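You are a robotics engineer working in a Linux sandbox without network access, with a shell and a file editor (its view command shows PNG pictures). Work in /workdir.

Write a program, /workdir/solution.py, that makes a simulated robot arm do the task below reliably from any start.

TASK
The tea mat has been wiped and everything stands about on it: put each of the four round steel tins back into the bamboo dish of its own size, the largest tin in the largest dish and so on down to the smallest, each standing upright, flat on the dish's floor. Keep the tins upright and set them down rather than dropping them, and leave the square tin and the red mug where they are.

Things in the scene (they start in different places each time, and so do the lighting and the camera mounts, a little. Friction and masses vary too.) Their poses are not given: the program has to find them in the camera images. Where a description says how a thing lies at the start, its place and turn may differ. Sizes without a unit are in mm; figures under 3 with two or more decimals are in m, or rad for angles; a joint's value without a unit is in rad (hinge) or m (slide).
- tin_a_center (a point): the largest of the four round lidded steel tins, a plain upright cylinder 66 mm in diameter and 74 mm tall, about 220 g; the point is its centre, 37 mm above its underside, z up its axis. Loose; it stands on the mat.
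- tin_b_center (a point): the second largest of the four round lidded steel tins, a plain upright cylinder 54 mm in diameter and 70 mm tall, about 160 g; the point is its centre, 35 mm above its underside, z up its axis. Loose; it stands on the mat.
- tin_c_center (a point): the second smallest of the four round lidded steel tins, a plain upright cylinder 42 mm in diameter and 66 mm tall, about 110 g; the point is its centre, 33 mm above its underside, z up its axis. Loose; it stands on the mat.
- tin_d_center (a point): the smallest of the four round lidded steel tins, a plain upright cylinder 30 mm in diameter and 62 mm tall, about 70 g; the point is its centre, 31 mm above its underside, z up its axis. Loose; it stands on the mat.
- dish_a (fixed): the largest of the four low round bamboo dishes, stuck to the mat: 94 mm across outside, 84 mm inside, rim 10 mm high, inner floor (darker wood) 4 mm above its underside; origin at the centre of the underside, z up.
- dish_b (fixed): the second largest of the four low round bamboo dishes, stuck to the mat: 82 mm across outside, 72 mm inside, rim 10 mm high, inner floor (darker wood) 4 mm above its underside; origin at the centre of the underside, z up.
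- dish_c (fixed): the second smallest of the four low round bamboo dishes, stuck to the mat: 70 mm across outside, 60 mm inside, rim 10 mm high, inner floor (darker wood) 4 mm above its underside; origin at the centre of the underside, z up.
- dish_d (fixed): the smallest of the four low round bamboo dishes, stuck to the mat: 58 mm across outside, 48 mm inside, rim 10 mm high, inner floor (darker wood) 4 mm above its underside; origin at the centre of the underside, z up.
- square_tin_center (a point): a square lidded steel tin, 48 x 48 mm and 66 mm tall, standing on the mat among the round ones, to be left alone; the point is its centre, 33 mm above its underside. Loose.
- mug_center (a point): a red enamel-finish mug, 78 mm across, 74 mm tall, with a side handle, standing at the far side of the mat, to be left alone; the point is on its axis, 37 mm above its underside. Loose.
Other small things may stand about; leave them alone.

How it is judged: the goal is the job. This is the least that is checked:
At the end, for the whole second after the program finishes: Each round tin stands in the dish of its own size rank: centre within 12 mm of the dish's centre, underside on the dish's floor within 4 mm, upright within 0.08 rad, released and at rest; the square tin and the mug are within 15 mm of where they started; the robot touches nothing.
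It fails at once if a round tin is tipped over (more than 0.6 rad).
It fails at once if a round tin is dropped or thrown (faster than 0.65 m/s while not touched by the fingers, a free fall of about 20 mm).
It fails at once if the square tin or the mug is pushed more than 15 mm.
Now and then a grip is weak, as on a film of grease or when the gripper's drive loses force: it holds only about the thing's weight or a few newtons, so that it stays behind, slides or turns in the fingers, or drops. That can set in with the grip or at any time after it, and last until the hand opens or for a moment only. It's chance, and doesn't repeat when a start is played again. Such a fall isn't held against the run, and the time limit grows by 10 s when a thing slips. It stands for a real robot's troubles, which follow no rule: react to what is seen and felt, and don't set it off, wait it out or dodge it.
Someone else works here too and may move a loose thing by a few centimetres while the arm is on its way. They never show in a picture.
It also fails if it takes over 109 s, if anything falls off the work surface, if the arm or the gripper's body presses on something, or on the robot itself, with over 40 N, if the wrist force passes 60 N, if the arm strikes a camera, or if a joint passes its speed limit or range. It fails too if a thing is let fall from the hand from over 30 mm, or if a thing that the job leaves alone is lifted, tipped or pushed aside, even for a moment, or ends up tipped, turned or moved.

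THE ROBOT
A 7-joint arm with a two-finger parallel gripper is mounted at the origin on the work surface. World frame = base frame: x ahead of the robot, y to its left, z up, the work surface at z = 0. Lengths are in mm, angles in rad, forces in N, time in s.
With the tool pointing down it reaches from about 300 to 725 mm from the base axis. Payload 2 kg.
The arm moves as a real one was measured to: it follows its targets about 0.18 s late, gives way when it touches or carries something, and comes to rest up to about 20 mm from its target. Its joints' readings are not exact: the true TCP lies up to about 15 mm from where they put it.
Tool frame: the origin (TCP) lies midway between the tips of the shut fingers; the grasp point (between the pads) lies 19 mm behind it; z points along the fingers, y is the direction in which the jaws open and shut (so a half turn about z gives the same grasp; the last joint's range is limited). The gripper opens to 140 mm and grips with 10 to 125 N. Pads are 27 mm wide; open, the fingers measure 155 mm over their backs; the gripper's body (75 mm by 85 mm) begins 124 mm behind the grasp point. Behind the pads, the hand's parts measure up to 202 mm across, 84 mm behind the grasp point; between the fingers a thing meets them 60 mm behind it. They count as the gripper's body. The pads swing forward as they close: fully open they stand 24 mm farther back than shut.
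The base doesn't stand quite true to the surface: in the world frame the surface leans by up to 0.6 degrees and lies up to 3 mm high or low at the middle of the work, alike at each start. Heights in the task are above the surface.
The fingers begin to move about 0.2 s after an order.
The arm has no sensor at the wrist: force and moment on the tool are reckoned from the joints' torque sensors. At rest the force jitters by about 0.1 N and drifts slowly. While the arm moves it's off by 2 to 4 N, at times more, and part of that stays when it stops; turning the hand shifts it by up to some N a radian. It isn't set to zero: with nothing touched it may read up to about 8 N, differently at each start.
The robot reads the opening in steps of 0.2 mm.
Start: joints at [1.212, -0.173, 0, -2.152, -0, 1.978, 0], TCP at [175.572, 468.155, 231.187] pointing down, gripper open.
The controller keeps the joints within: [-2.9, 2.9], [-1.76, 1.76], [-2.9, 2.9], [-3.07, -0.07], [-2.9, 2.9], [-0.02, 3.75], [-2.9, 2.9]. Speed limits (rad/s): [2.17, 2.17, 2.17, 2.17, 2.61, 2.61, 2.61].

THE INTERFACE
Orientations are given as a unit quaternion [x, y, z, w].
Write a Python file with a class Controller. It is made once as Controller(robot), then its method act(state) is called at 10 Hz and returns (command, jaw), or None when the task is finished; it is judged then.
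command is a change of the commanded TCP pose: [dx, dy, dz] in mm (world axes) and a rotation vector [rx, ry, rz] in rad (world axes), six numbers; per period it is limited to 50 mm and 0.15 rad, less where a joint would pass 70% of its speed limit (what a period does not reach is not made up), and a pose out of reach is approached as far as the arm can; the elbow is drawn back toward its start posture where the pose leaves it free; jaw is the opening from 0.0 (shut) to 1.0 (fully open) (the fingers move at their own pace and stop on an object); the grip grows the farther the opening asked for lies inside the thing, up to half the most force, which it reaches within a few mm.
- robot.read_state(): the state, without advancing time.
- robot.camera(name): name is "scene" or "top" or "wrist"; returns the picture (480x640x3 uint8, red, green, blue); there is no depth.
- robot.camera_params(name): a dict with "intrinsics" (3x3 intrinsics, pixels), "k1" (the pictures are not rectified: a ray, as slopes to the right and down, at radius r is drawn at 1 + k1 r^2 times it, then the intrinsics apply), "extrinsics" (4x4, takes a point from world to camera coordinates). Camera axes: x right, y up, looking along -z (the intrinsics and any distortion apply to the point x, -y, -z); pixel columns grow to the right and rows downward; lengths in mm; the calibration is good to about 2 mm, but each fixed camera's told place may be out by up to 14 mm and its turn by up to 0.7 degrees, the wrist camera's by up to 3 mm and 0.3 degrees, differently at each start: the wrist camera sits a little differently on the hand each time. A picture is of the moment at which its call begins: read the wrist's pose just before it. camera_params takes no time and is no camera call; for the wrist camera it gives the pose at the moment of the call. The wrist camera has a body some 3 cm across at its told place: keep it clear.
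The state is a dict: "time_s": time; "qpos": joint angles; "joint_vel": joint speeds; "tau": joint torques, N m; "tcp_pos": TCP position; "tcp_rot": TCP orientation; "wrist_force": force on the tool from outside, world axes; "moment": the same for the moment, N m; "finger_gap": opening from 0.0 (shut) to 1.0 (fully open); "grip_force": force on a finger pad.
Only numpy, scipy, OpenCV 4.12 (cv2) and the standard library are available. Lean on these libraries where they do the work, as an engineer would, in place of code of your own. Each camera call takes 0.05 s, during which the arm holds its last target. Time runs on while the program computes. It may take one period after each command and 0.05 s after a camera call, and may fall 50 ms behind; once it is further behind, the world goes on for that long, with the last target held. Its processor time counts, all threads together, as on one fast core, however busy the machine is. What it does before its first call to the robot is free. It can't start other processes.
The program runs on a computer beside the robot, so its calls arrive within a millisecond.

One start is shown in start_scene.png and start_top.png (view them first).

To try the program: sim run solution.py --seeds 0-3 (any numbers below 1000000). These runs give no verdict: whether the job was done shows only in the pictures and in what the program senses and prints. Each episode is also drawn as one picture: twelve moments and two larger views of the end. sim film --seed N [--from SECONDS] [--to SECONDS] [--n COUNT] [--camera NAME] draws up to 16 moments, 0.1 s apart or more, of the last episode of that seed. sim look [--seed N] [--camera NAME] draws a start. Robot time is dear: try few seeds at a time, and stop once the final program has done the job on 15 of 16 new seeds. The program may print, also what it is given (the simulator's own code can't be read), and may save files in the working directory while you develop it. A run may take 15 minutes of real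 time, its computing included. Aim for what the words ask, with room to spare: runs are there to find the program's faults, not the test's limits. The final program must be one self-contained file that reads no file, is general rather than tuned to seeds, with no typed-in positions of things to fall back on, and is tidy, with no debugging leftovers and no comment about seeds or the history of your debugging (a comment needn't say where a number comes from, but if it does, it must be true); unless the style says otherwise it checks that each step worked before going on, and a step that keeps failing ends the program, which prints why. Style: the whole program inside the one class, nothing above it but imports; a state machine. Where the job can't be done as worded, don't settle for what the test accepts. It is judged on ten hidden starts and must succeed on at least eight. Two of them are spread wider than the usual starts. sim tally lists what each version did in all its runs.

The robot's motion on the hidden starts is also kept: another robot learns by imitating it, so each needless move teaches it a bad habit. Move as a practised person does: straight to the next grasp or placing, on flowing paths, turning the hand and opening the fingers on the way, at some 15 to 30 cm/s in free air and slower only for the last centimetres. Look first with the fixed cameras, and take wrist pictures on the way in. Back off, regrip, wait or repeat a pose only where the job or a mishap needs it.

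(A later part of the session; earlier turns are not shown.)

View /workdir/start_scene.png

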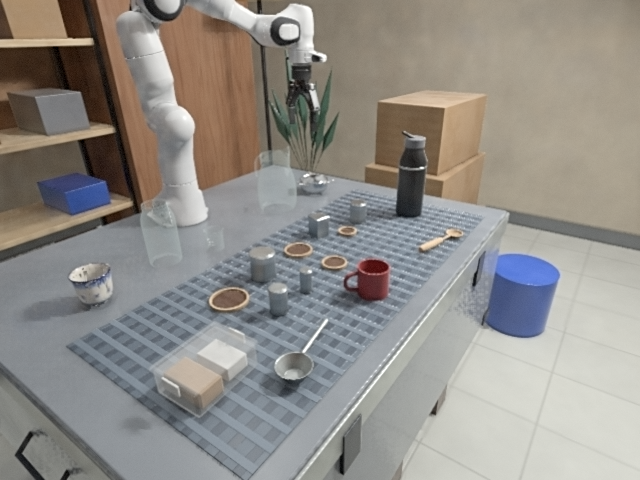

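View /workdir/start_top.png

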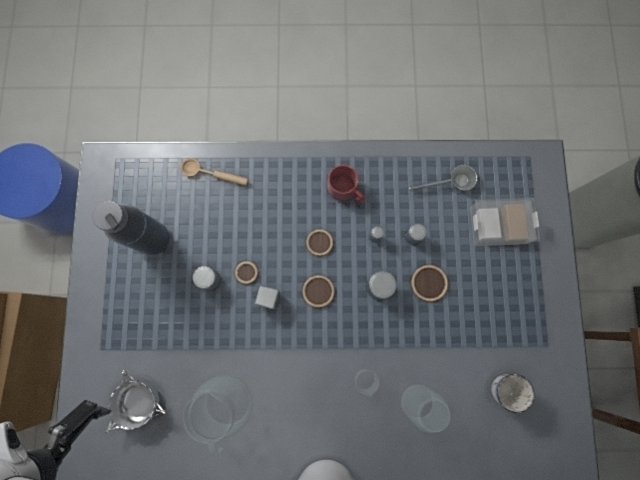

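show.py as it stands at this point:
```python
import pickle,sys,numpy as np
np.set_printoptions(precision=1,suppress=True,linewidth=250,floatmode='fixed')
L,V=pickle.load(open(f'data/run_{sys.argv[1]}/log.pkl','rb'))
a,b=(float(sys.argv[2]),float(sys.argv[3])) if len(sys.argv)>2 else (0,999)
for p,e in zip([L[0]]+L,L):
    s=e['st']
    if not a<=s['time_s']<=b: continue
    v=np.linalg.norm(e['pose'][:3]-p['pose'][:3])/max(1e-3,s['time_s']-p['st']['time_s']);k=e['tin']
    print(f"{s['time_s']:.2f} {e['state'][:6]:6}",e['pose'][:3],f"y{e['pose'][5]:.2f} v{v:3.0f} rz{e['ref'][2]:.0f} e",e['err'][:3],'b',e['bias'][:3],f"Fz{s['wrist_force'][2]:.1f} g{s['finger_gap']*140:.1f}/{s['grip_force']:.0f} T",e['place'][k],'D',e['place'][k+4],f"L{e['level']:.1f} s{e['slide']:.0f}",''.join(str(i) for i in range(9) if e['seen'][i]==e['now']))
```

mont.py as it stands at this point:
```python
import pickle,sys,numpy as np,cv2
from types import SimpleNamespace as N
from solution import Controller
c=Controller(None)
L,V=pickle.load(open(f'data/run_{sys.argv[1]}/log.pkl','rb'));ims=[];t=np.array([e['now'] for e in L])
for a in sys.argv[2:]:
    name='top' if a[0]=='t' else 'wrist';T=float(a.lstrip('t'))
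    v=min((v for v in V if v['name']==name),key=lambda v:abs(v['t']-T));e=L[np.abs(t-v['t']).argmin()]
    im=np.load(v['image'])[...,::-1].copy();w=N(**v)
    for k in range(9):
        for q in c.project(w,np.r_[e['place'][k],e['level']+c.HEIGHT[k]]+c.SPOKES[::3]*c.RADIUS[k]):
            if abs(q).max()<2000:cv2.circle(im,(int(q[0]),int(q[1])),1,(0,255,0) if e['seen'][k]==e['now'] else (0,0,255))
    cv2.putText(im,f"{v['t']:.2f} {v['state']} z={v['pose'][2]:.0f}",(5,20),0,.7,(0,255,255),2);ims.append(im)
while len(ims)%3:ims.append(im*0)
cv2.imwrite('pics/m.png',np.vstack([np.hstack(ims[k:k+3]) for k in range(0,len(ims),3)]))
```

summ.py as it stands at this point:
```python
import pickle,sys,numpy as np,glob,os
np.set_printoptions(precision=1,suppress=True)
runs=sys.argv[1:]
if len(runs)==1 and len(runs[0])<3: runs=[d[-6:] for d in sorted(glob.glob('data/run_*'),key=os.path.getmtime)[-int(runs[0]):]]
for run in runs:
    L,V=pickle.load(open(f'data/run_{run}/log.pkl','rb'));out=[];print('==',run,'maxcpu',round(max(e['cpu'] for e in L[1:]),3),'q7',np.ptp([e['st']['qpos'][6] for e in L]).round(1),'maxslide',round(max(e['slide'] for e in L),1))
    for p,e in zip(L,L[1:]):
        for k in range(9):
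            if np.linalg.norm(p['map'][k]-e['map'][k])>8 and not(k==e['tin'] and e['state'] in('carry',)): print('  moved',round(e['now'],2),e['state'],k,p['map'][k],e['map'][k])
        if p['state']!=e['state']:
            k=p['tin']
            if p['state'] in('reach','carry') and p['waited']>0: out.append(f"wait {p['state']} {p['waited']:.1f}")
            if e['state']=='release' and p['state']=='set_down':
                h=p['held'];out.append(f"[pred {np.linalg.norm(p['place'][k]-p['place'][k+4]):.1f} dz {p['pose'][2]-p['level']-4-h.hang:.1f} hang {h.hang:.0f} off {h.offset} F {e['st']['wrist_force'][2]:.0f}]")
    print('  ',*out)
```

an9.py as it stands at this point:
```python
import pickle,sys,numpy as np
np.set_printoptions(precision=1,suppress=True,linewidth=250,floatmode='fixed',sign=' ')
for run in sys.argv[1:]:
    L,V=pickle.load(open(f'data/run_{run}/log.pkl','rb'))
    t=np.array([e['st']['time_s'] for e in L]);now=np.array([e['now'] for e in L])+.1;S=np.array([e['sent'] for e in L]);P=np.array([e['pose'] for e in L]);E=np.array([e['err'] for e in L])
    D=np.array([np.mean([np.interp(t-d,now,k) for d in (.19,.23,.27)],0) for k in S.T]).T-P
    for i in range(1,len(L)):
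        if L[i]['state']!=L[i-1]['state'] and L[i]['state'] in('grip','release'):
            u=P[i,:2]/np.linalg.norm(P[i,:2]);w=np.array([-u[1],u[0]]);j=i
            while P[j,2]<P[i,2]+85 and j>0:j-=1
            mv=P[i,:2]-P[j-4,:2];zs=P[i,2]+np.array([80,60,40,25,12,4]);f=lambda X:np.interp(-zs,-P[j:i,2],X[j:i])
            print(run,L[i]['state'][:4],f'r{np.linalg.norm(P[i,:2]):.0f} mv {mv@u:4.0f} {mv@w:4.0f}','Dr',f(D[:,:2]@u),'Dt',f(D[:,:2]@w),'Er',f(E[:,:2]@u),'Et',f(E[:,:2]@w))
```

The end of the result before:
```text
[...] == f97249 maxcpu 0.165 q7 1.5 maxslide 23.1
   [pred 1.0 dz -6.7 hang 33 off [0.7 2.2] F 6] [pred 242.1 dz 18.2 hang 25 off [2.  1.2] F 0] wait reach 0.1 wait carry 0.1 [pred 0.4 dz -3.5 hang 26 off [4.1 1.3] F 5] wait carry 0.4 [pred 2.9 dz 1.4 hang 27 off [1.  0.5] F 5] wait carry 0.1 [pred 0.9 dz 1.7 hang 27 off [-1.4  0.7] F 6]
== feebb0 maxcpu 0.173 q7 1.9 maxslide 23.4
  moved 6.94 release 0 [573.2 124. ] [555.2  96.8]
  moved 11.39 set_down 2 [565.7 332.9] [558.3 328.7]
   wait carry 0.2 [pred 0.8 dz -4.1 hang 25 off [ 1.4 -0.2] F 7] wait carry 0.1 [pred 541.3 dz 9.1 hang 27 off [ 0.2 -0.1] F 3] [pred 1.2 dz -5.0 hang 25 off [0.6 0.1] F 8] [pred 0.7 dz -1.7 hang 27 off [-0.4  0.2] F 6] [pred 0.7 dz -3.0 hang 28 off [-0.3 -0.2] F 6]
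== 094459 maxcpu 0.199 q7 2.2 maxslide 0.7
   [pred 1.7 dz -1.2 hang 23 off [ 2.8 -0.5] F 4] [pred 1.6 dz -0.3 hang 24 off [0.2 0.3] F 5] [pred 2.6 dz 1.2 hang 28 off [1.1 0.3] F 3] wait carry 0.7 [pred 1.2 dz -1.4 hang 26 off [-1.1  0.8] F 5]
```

```bash
cd /workdir; python3 show.py feebb0 9.3 12.6;python3 show.py f97249 10.4 13; python3 mont.py feebb0 9.7 9.95 10.2 10.5 11.2 11.7; cp pics/m.png pics/m2.png; python3 mont.py f97249 10.7 10.95 11.2 11.5 11.9 12.5
```

View /workdir/pics/m2.png

View /workdir/pics/m.png

```text
9.39 reach  [556.1 316.1  34.0] y1.22 v 54 rz25 e [-0.6  0.8  0.9] b [-4.3  5.1  3.0] Fz0.7 g72.0/0 T [555.0 318.9] D [ 497.4 -221.2] L2.1 s0 2
9.54 grip   [556.4 317.1  29.1] y1.22 v 33 rz25 e [-1.1  0.6 -1.6] b [-4.3  5.1  3.0] Fz1.4 g72.0/0 T [555.0 318.9] D [ 497.4 -221.2] L2.1 s0 
9.64 grip   [556.2 317.6  27.9] y1.22 v 13 rz25 e [-0.9  0.3 -2.8] b [-4.3  5.1  3.0] Fz1.9 g72.0/0 T [555.0 318.9] D [ 497.4 -221.2] L2.1 s0 
9.74 grip   [556.2 318.3  27.7] y1.22 v  7 rz25 e [-1.0  0.3 -3.1] b [-4.3  5.1  3.0] Fz2.0 g49.7/0 T [555.0 318.9] D [ 497.4 -221.2] L2.1 s0 
9.84 grip   [556.9 319.4  28.9] y1.21 v 18 rz25 e [-1.8 -0.6 -4.4] b [-4.3  5.1  3.0] Fz1.6 g40.0/62 T [555.0 318.9] D [ 497.4 -221.2] L2.1 s0 
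9.94 carry  [556.4 319.2  28.2] y1.21 v  9 rz38 e [-1.3 -0.4 -3.7] b [-4.7  5.0  2.2] Fz2.6 g40.0/62 T [556.4 319.4] D [ 497.4 -221.2] L2.1 s0 
10.09 carry  [556.4 319.3  28.2] y1.21 v  1 rz53 e [-1.3 -0.5 -3.6] b [-5.1  4.8  1.3] Fz1.3 g41.7/10 T [556.4 319.5] D [ 497.4 -221.2] L2.1 s0 
10.19 carry  [556.8 319.5  29.2] y1.21 v 11 rz53 e [-1.7 -0.7 -2.3] b [-5.4  4.7  1.1] Fz-0.2 g41.7/8 T [556.8 319.7] D [ 497.4 -221.2] L2.1 s1 
10.34 carry  [559.2 320.9  39.5] y1.21 v 71 rz47 e [-4.1 -2.1  2.0] b [-5.7  4.6  2.0] Fz-0.0 g41.7/6 T [559.2 321.1] D [ 497.4 -221.2] L2.1 s1 
10.44 carry  [559.8 321.3  47.5] y1.21 v 81 rz53 e [-4.6 -2.4  4.6] b [-6.0  4.5  2.9] Fz1.4 g41.7/5 T [559.7 321.5] D [ 497.4 -221.2] L2.1 s23 
10.59 set_do [558.3 320.5  50.7] y1.21 v 24 rz50 e [-3.2 -1.6  0.8] b [-6.8  4.0  2.9] Fz1.8 g41.5/8 T [559.7 321.5] D [ 497.4 -221.2] L2.1 s23 
10.69 set_do [558.0 320.3  50.5] y1.21 v  3 rz47 e [-2.9 -1.4 -2.0] b [-7.4  3.7  2.9] Fz0.7 g41.5/8 T [559.7 321.5] D [ 497.4 -221.2] L2.1 s23 
10.79 set_do [557.8 320.2  50.4] y1.21 v  3 rz43 e [-2.7 -1.4  1.2] b [-7.8  3.5  2.9] Fz1.5 g41.5/8 T [559.7 321.5] D [ 497.4 -221.2] L2.1 s23 
10.89 set_do [557.5 320.0  50.2] y1.21 v  4 rz40 e [-2.4 -1.2  0.6] b [-8.2  3.4  2.9] Fz1.8 g41.5/8 T [559.7 321.5] D [ 497.4 -221.2] L2.1 s23 
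10.99 set_do [556.7 319.6  49.5] y1.21 v 12 rz37 e [-1.6 -0.8 -1.8] b [-8.4  3.3  2.9] Fz2.4 g41.5/8 T [559.7 321.5] D [ 497.4 -221.2] L2.1 s23 
11.09 set_do [555.5 318.9  48.3] y1.21 v 18 rz34 e [-0.4 -0.1 -3.9] b [-8.3  3.3  2.9] Fz2.4 g41.5/8 T [559.7 321.5] D [ 497.4 -221.2] L2.1 s23 
11.19 set_do [554.3 318.2  46.9] y1.21 v 20 rz31 e [ 0.8  0.6 -5.7] b [-8.0  3.5  2.9] Fz2.8 g41.5/9 T [559.7 321.5] D [ 497.4 -221.2] L2.1 s23 
11.29 set_do [553.4 317.7  44.9] y1.21 v 22 rz27 e [ 1.7  1.1 -6.9] b [-7.7  3.7  2.9] Fz3.1 g41.5/9 T [559.7 321.5] D [ 497.4 -221.2] L2.1 s23 
11.39 set_do [552.3 317.0  42.0] y1.21 v 32 rz42 e [ 2.8  1.8 -7.2] b [-7.3  4.0  0.0] Fz2.9 g41.5/10 T [552.3 317.2] D [ 497.4 -221.2] L2.1 s23 
11.49 releas [551.0 316.3  38.7] y1.21 v 37 rz42 e [ 4.2  2.5 -7.1] b [-7.3  4.0  0.0] Fz2.8 g41.5/8 T [552.3 317.2] D [ 497.4 -221.2] L2.1 s23 
11.59 releas [550.4 316.0  37.3] y1.21 v 15 rz42 e [ 4.7  2.8 -8.3] b [-7.3  4.0  0.0] Fz1.8 g41.7/8 T [552.3 317.2] D [ 497.4 -221.2] L2.1 s23 
11.69 releas [550.4 316.0  37.4] y1.21 v  0 rz42 e [ 4.7  2.8 -0.2] b [-7.3  4.0  0.0] Fz2.4 g64.0/0 T [549.8 318.1] D [ 495.0 -220.4] L2.2 s23 2
11.84 reach  [550.4 316.0  37.4] y1.21 v  0 rz38 e [4.7 2.8 4.7] b [-5.1  5.3  1.5] Fz1.9 g72.0/0 T [549.8 318.1] D [ 495.0 -220.4] L2.2 s23 
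11.94 reach  [550.4 316.0  37.4] y1.21 v  0 rz29 e [4.7 2.8 4.7] b [-4.3  5.8  2.2] Fz2.0 g72.0/0 T [549.9 318.1] D [ 495.0 -220.4] L2.2 s23 2
12.09 reach  [550.2 316.4  37.3] y1.21 v  3 rz26 e [3.9 2.3 3.6] b [-3.6  6.2  2.7] Fz1.5 g72.0/0 T [549.9 318.1] D [ 495.0 -220.4] L2.2 s23 
12.19 reach  [549.6 316.7  36.8] y1.21 v  9 rz24 e [ 1.7  1.5 -0.1] b [-3.6  6.4  2.5] Fz2.3 g72.0/0 T [550.0 317.9] D [ 495.2 -220.5] L2.3 s23 2
12.34 reach  [548.8 317.3  32.6] y1.21 v 29 rz24 e [ 1.3  0.8 -3.9] b [-3.4  6.4  1.2] Fz2.0 g72.0/0 T [550.0 317.9] D [ 495.2 -220.5] L2.3 s23 
12.44 grip   [548.8 317.5  29.4] y1.21 v 31 rz24 e [ 1.2  0.5 -3.8] b [-3.4  6.4  1.2] Fz2.3 g72.0/0 T [550.0 317.9] D [ 495.2 -220.5] L2.3 s23 
12.54 grip   [549.2 317.8  27.1] y1.21 v 24 rz24 e [ 0.8  0.1 -2.6] b [-3.4  6.4  1.2] Fz2.2 g72.0/0 T [550.0 317.9] D [ 495.2 -220.5] L2.3 s23 
10.46 grip   [532.5 -12.6  24.6] y1.01 v 44 rz21 e [-0.8  3.2  0.4] b [ 0.0 -2.5  2.4] Fz-0.5 g95.9/0 T [534.0  -9.1] D [ 433.0 -232.9] L1.2 s0 
10.56 grip   [533.0 -11.7  23.6] y1.01 v 14 rz21 e [-1.2  2.7 -1.3] b [ 0.0 -2.5  2.4] Fz0.0 g95.9/0 T [534.0  -9.1] D [ 433.0 -232.9] L1.2 s0 
10.66 grip   [533.5 -10.7  23.7] y1.01 v 11 rz21 e [-1.4  2.4 -2.3] b [ 0.0 -2.5  2.4] Fz-0.2 g73.7/0 T [534.0  -9.1] D [ 433.0 -232.9] L1.2 s0 
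10.76 grip   [535.3 -10.1  25.7] y1.01 v 28 rz21 e [-3.2  2.2 -4.6] b [ 0.0 -2.5  2.4] Fz-1.9 g64.5/64 T [534.0  -9.1] D [ 433.0 -232.9] L1.2 s0 
10.86 carry  [533.9  -9.9  24.2] y1.01 v 21 rz35 e [-1.8  1.9 -3.1] b [-0.4 -1.8  1.7] Fz12.2 g64.5/66 T [536.0  -8.9] D [ 441.0 -229.7] L1.2 s0 
11.01 carry  [534.4  -9.9  24.4] y1.01 v  3 rz50 e [-2.2  2.0 -3.3] b [-1.2 -1.2  0.9] Fz-2.8 g65.4/21 T [536.5  -8.9] D [ 441.0 -229.7] L1.2 s0 
11.11 carry  [535.0  -9.9  25.5] y1.01 v 12 rz50 e [-2.8  1.9 -1.9] b [-1.7 -1.0  0.8] Fz-4.1 g65.4/19 T [537.1  -8.9] D [ 441.0 -229.7] L1.2 s0 
11.26 carry  [536.4  -9.3  35.8] y1.01 v 70 rz45 e [-4.2  1.3  2.2] b [-2.0 -0.8  1.7] Fz-3.5 g65.4/15 T [538.5  -8.2] D [ 441.0 -229.7] L1.2 s0 
11.36 carry  [536.3  -8.8  44.3] y1.01 v 85 rz50 e [-4.2  0.9  4.3] b [-2.1 -0.7  2.5] Fz-2.7 g65.4/13 T [538.4  -7.8] D [ 441.0 -229.7] L1.2 s23 
11.51 set_do [535.4  -8.3  48.5] y1.01 v 29 rz46 e [-3.1  0.4 -0.1] b [-2.9 -0.6  2.5] Fz-1.9 g65.1/19 T [538.4  -7.8] D [ 441.0 -229.7] L1.2 s23 
11.61 set_do [535.2  -8.2  48.5] y1.01 v  3 rz43 e [-2.5  0.5 -2.5] b [-3.4 -0.5  2.5] Fz-3.0 g65.1/19 T [538.4  -7.8] D [ 441.0 -229.7] L1.2 s23 
11.71 set_do [534.9  -8.2  48.5] y1.01 v  3 rz40 e [-2.6  0.3 -0.0] b [-3.8 -0.4  2.5] Fz-2.3 g65.1/19 T [538.4  -7.8] D [ 441.0 -229.7] L1.2 s23 
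11.81 set_do [534.8  -8.2  48.5] y1.01 v  1 rz37 e [-2.7  0.2 -1.1] b [-4.3 -0.4  2.5] Fz-1.7 g65.1/19 T [538.4  -7.8] D [ 441.0 -229.7] L1.2 s23 
11.91 set_do [534.7  -8.2  48.4] y1.01 v  2 rz34 e [-2.5  0.2 -4.2] b [-4.8 -0.4  2.5] Fz-1.1 g65.1/19 T [538.4  -7.8] D [ 441.0 -229.7] L1.2 s23 
12.01 set_do [534.5  -8.2  48.2] y1.01 v  3 rz30 e [-2.3  0.2 -7.2] b [-5.2 -0.3  2.5] Fz-0.5 g65.1/19 T [538.4  -7.8] D [ 441.0 -229.7] L1.2 s23 
12.11 set_do [534.3  -8.2  48.0] y1.01 v  3 rz48 e [ -2.1   0.2 -10.2] b [-5.5 -0.3  0.0] Fz0.2 g65.1/19 T [536.4  -7.2] D [ 441.0 -229.7] L1.2 s23 
12.21 releas [533.7  -8.3  47.0] y1.01 v 12 rz48 e [ -1.6   0.3 -12.4] b [-5.5 -0.3  0.0] Fz0.3 g65.1/20 T [536.4  -7.2] D [ 441.0 -229.7] L1.2 s23 
12.31 releas [533.5  -8.3  46.6] y1.01 v  5 rz48 e [ -1.3   0.3 -14.5] b [-5.5 -0.3  0.0] Fz0.1 g65.1/20 T [536.4  -7.2] D [ 441.0 -229.7] L1.2 s23 
12.41 releas [532.0  -8.2  45.6] y1.01 v 18 rz48 e [ 0.2  0.2 -3.5] b [-5.5 -0.3  0.0] Fz-0.4 g87.5/0 T [534.0  -8.3] D [ 438.6 -230.8] L1.4 s23 0
12.56 reach  [529.6  -7.9  44.0] y1.01 v 20 rz42 e [ 2.6 -0.1  4.0] b [-4.7 -0.3  1.3] Fz-0.9 g95.9/0 T [534.0  -8.3] D [ 438.6 -230.8] L1.4 s23 
12.66 reach  [529.1  -7.8  43.7] y1.01 v  5 rz31 e [ 3.0 -0.2  4.3] b [-4.0 -0.4  1.9] Fz-0.8 g95.9/0 T [533.9  -8.4] D [ 438.6 -230.9] L1.5 s23 0
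12.81 reach  [529.1  -7.8  43.6] y1.01 v  1 rz27 e [ 3.3 -0.2  2.9] b [-3.1 -0.4  2.3] Fz-0.3 g95.9/0 T [533.9  -8.4] D [ 438.6 -230.9] L1.5 s23 
12.91 reach  [528.0  -7.8  41.6] y1.01 v 23 rz23 e [ 4.9 -0.1 -0.9] b [-2.3 -0.4  1.9] Fz0.6 g95.9/0 T [533.9  -8.4] D [ 438.6 -230.9] L1.6 s23 0
```

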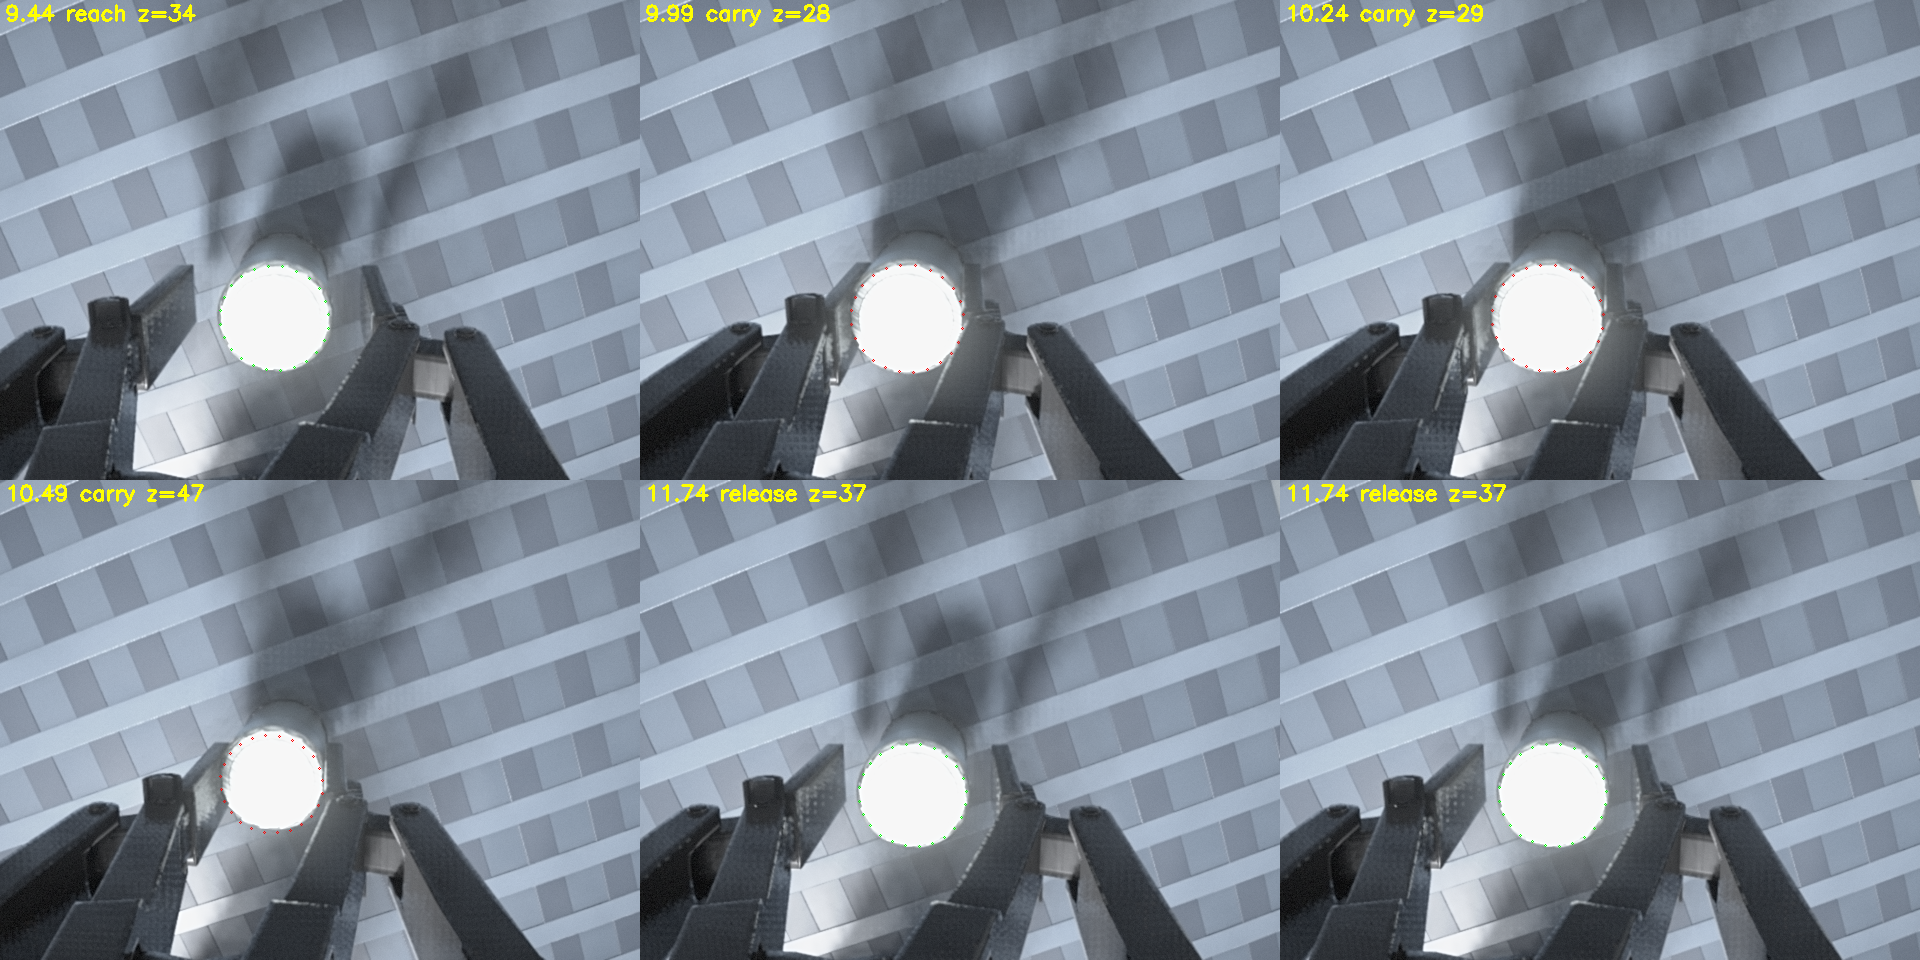

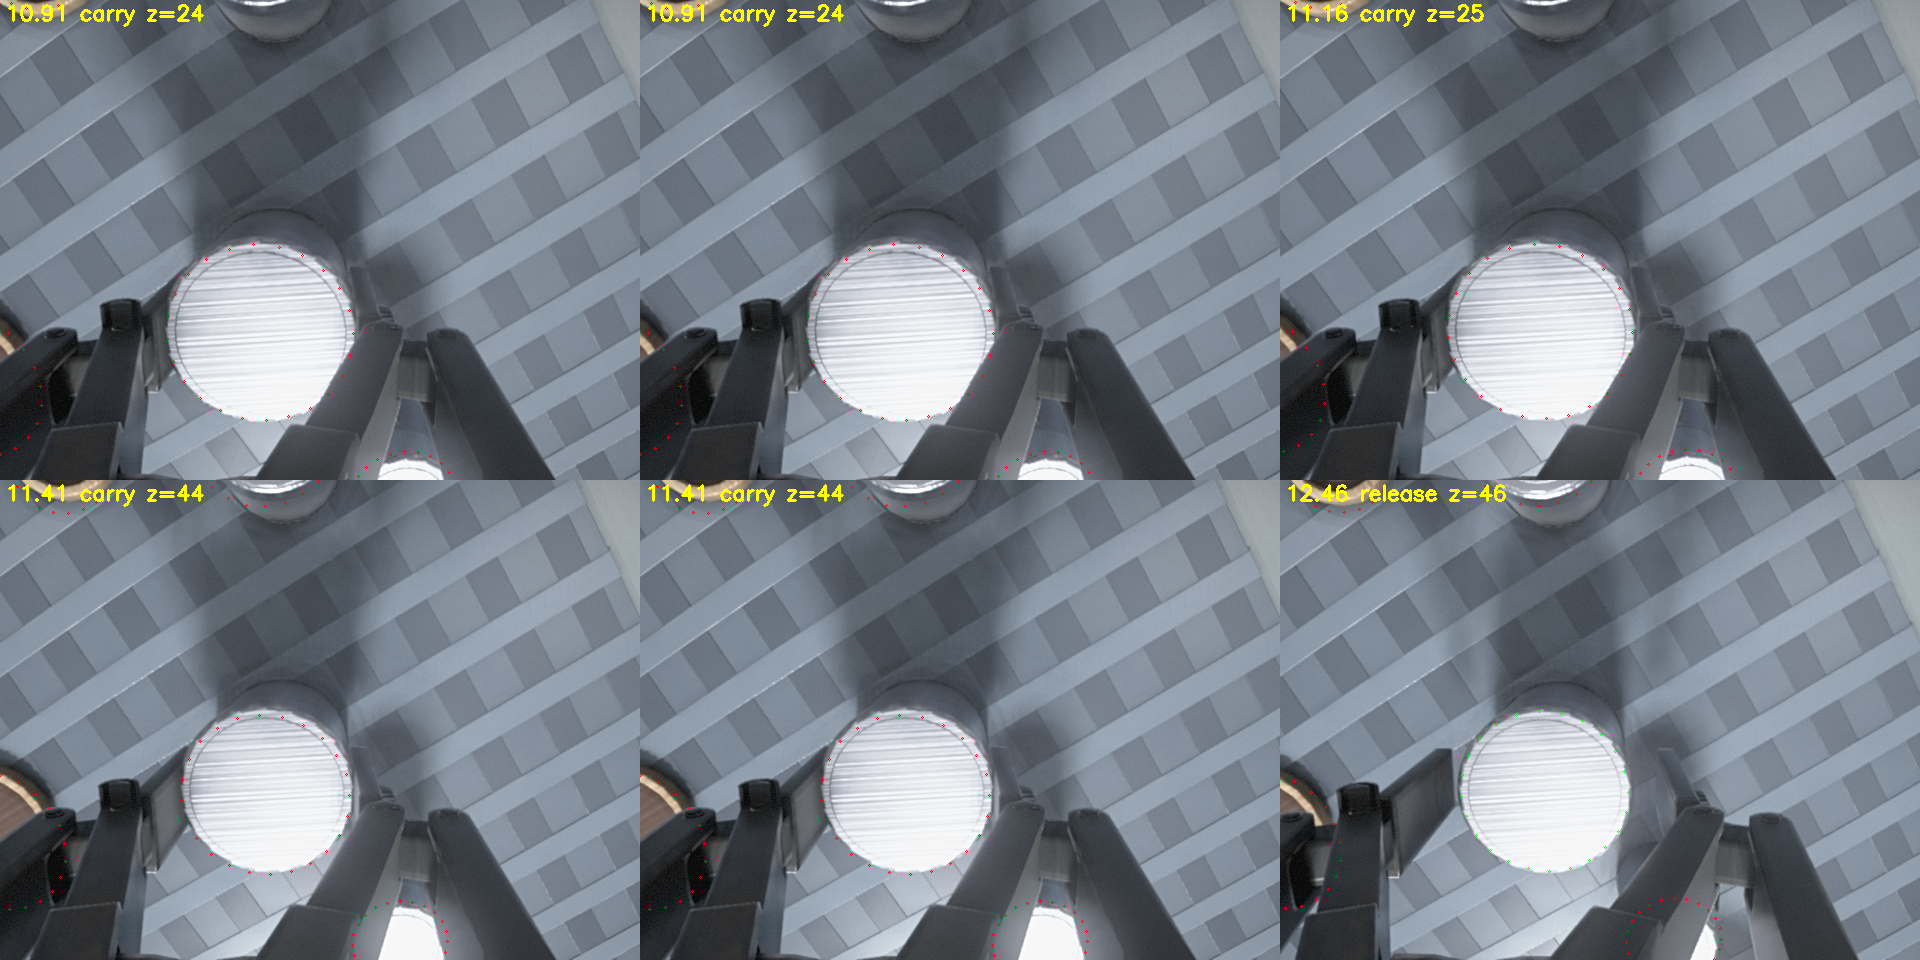

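```bash
cd /workdir; cat > plot.py <<'E'
import pickle,sys,numpy as np,cv2,glob,os
runs=sys.argv[1:]
if len(runs)==1 and len(runs[0])<3: runs=[d[-6:] for d in sorted(glob.glob('data/run_*'),key=os.path.getmtime)[-int(runs[0]):]]
rows=[]
for run in runs:
    L,V=pickle.load(open(f'data/run_{run}/log.pkl','rb'));t=np.array([e['st']['time_s'] for e in L]);P=np.array([e['pose'] for e in L]);g=np.array([e['st']['finger_gap'] for e in L])
    v=np.r_[0,np.linalg.norm(np.diff(P[:,:3],axis=0),axis=1)/np.diff(t)];im=np.full((340,1800,3),255,np.uint8)
    for y in (0,100,200,300):cv2.line(im,(0,330-y),(1400,330-y),(220,220,220))
    for Y,c in ((v,(0,0,255)),(P[:,2],(255,0,0)),(P[:,5]*50+150,(0,160,0)),(g*100,(0,0,0))):cv2.polylines(im,[np.c_[t*40,330-Y].astype(np.int32)],False,c,1,16)
    f=lambda p:np.c_[1620-p[:,1]*.4,360-p[:,0]*.45].astype(np.int32)
    for k,p in enumerate(f(L[1]['map'])):cv2.circle(im,tuple(p.tolist()),[13,11,8,6,19,16,14,12,11][k],(150,150,150) if k<4 else (0,140,255) if k<8 else (0,0,0))
    cv2.polylines(im,[f(P)],False,(255,0,0),1,16);cv2.putText(im,run,(5,15),0,.5,(0,0,0));rows.append(im)
cv2.imwrite('pics/m.png',np.vstack(rows))
E
python3 plot.py 4; python3 show.py 8d9a00 26.3 27.2 | cut -c1-60; sim film --seed 7 --from 25 --to 29.5 --n 6 --camera scene
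```

View /workdir/pics/m.png

View /workdir/pics/film_27_7.png

```text
26.33 carry  [579.3 321.5 128.4] y-1.48 v232 rz86 e [ 0.7  0
26.43 carry  [577.9 337.4 118.2] y-1.48 v189 rz64 e [-0.3  0
26.58 carry  [573.1 351.2  95.5] y-1.48 v180 rz53 e [2.2 0.9
26.68 carry  [572.3 354.8  80.2] y-1.48 v158 rz43 e [ 2.5 -0
26.83 set_do [574.8 356.3  59.6] y-1.49 v139 rz39 e [-0.5 -1
26.93 set_do [576.7 356.0  50.4] y-1.49 v 93 rz36 e [-2.5 -0
27.03 set_do [578.3 356.2  44.3] y-1.49 v 64 rz33 e [-4.3 -0
27.13 set_do [578.5 356.5  40.6] y-1.49 v 38 rz30 e [-4.7 -0
picture: /workdir/pics/part_1_7.png
```

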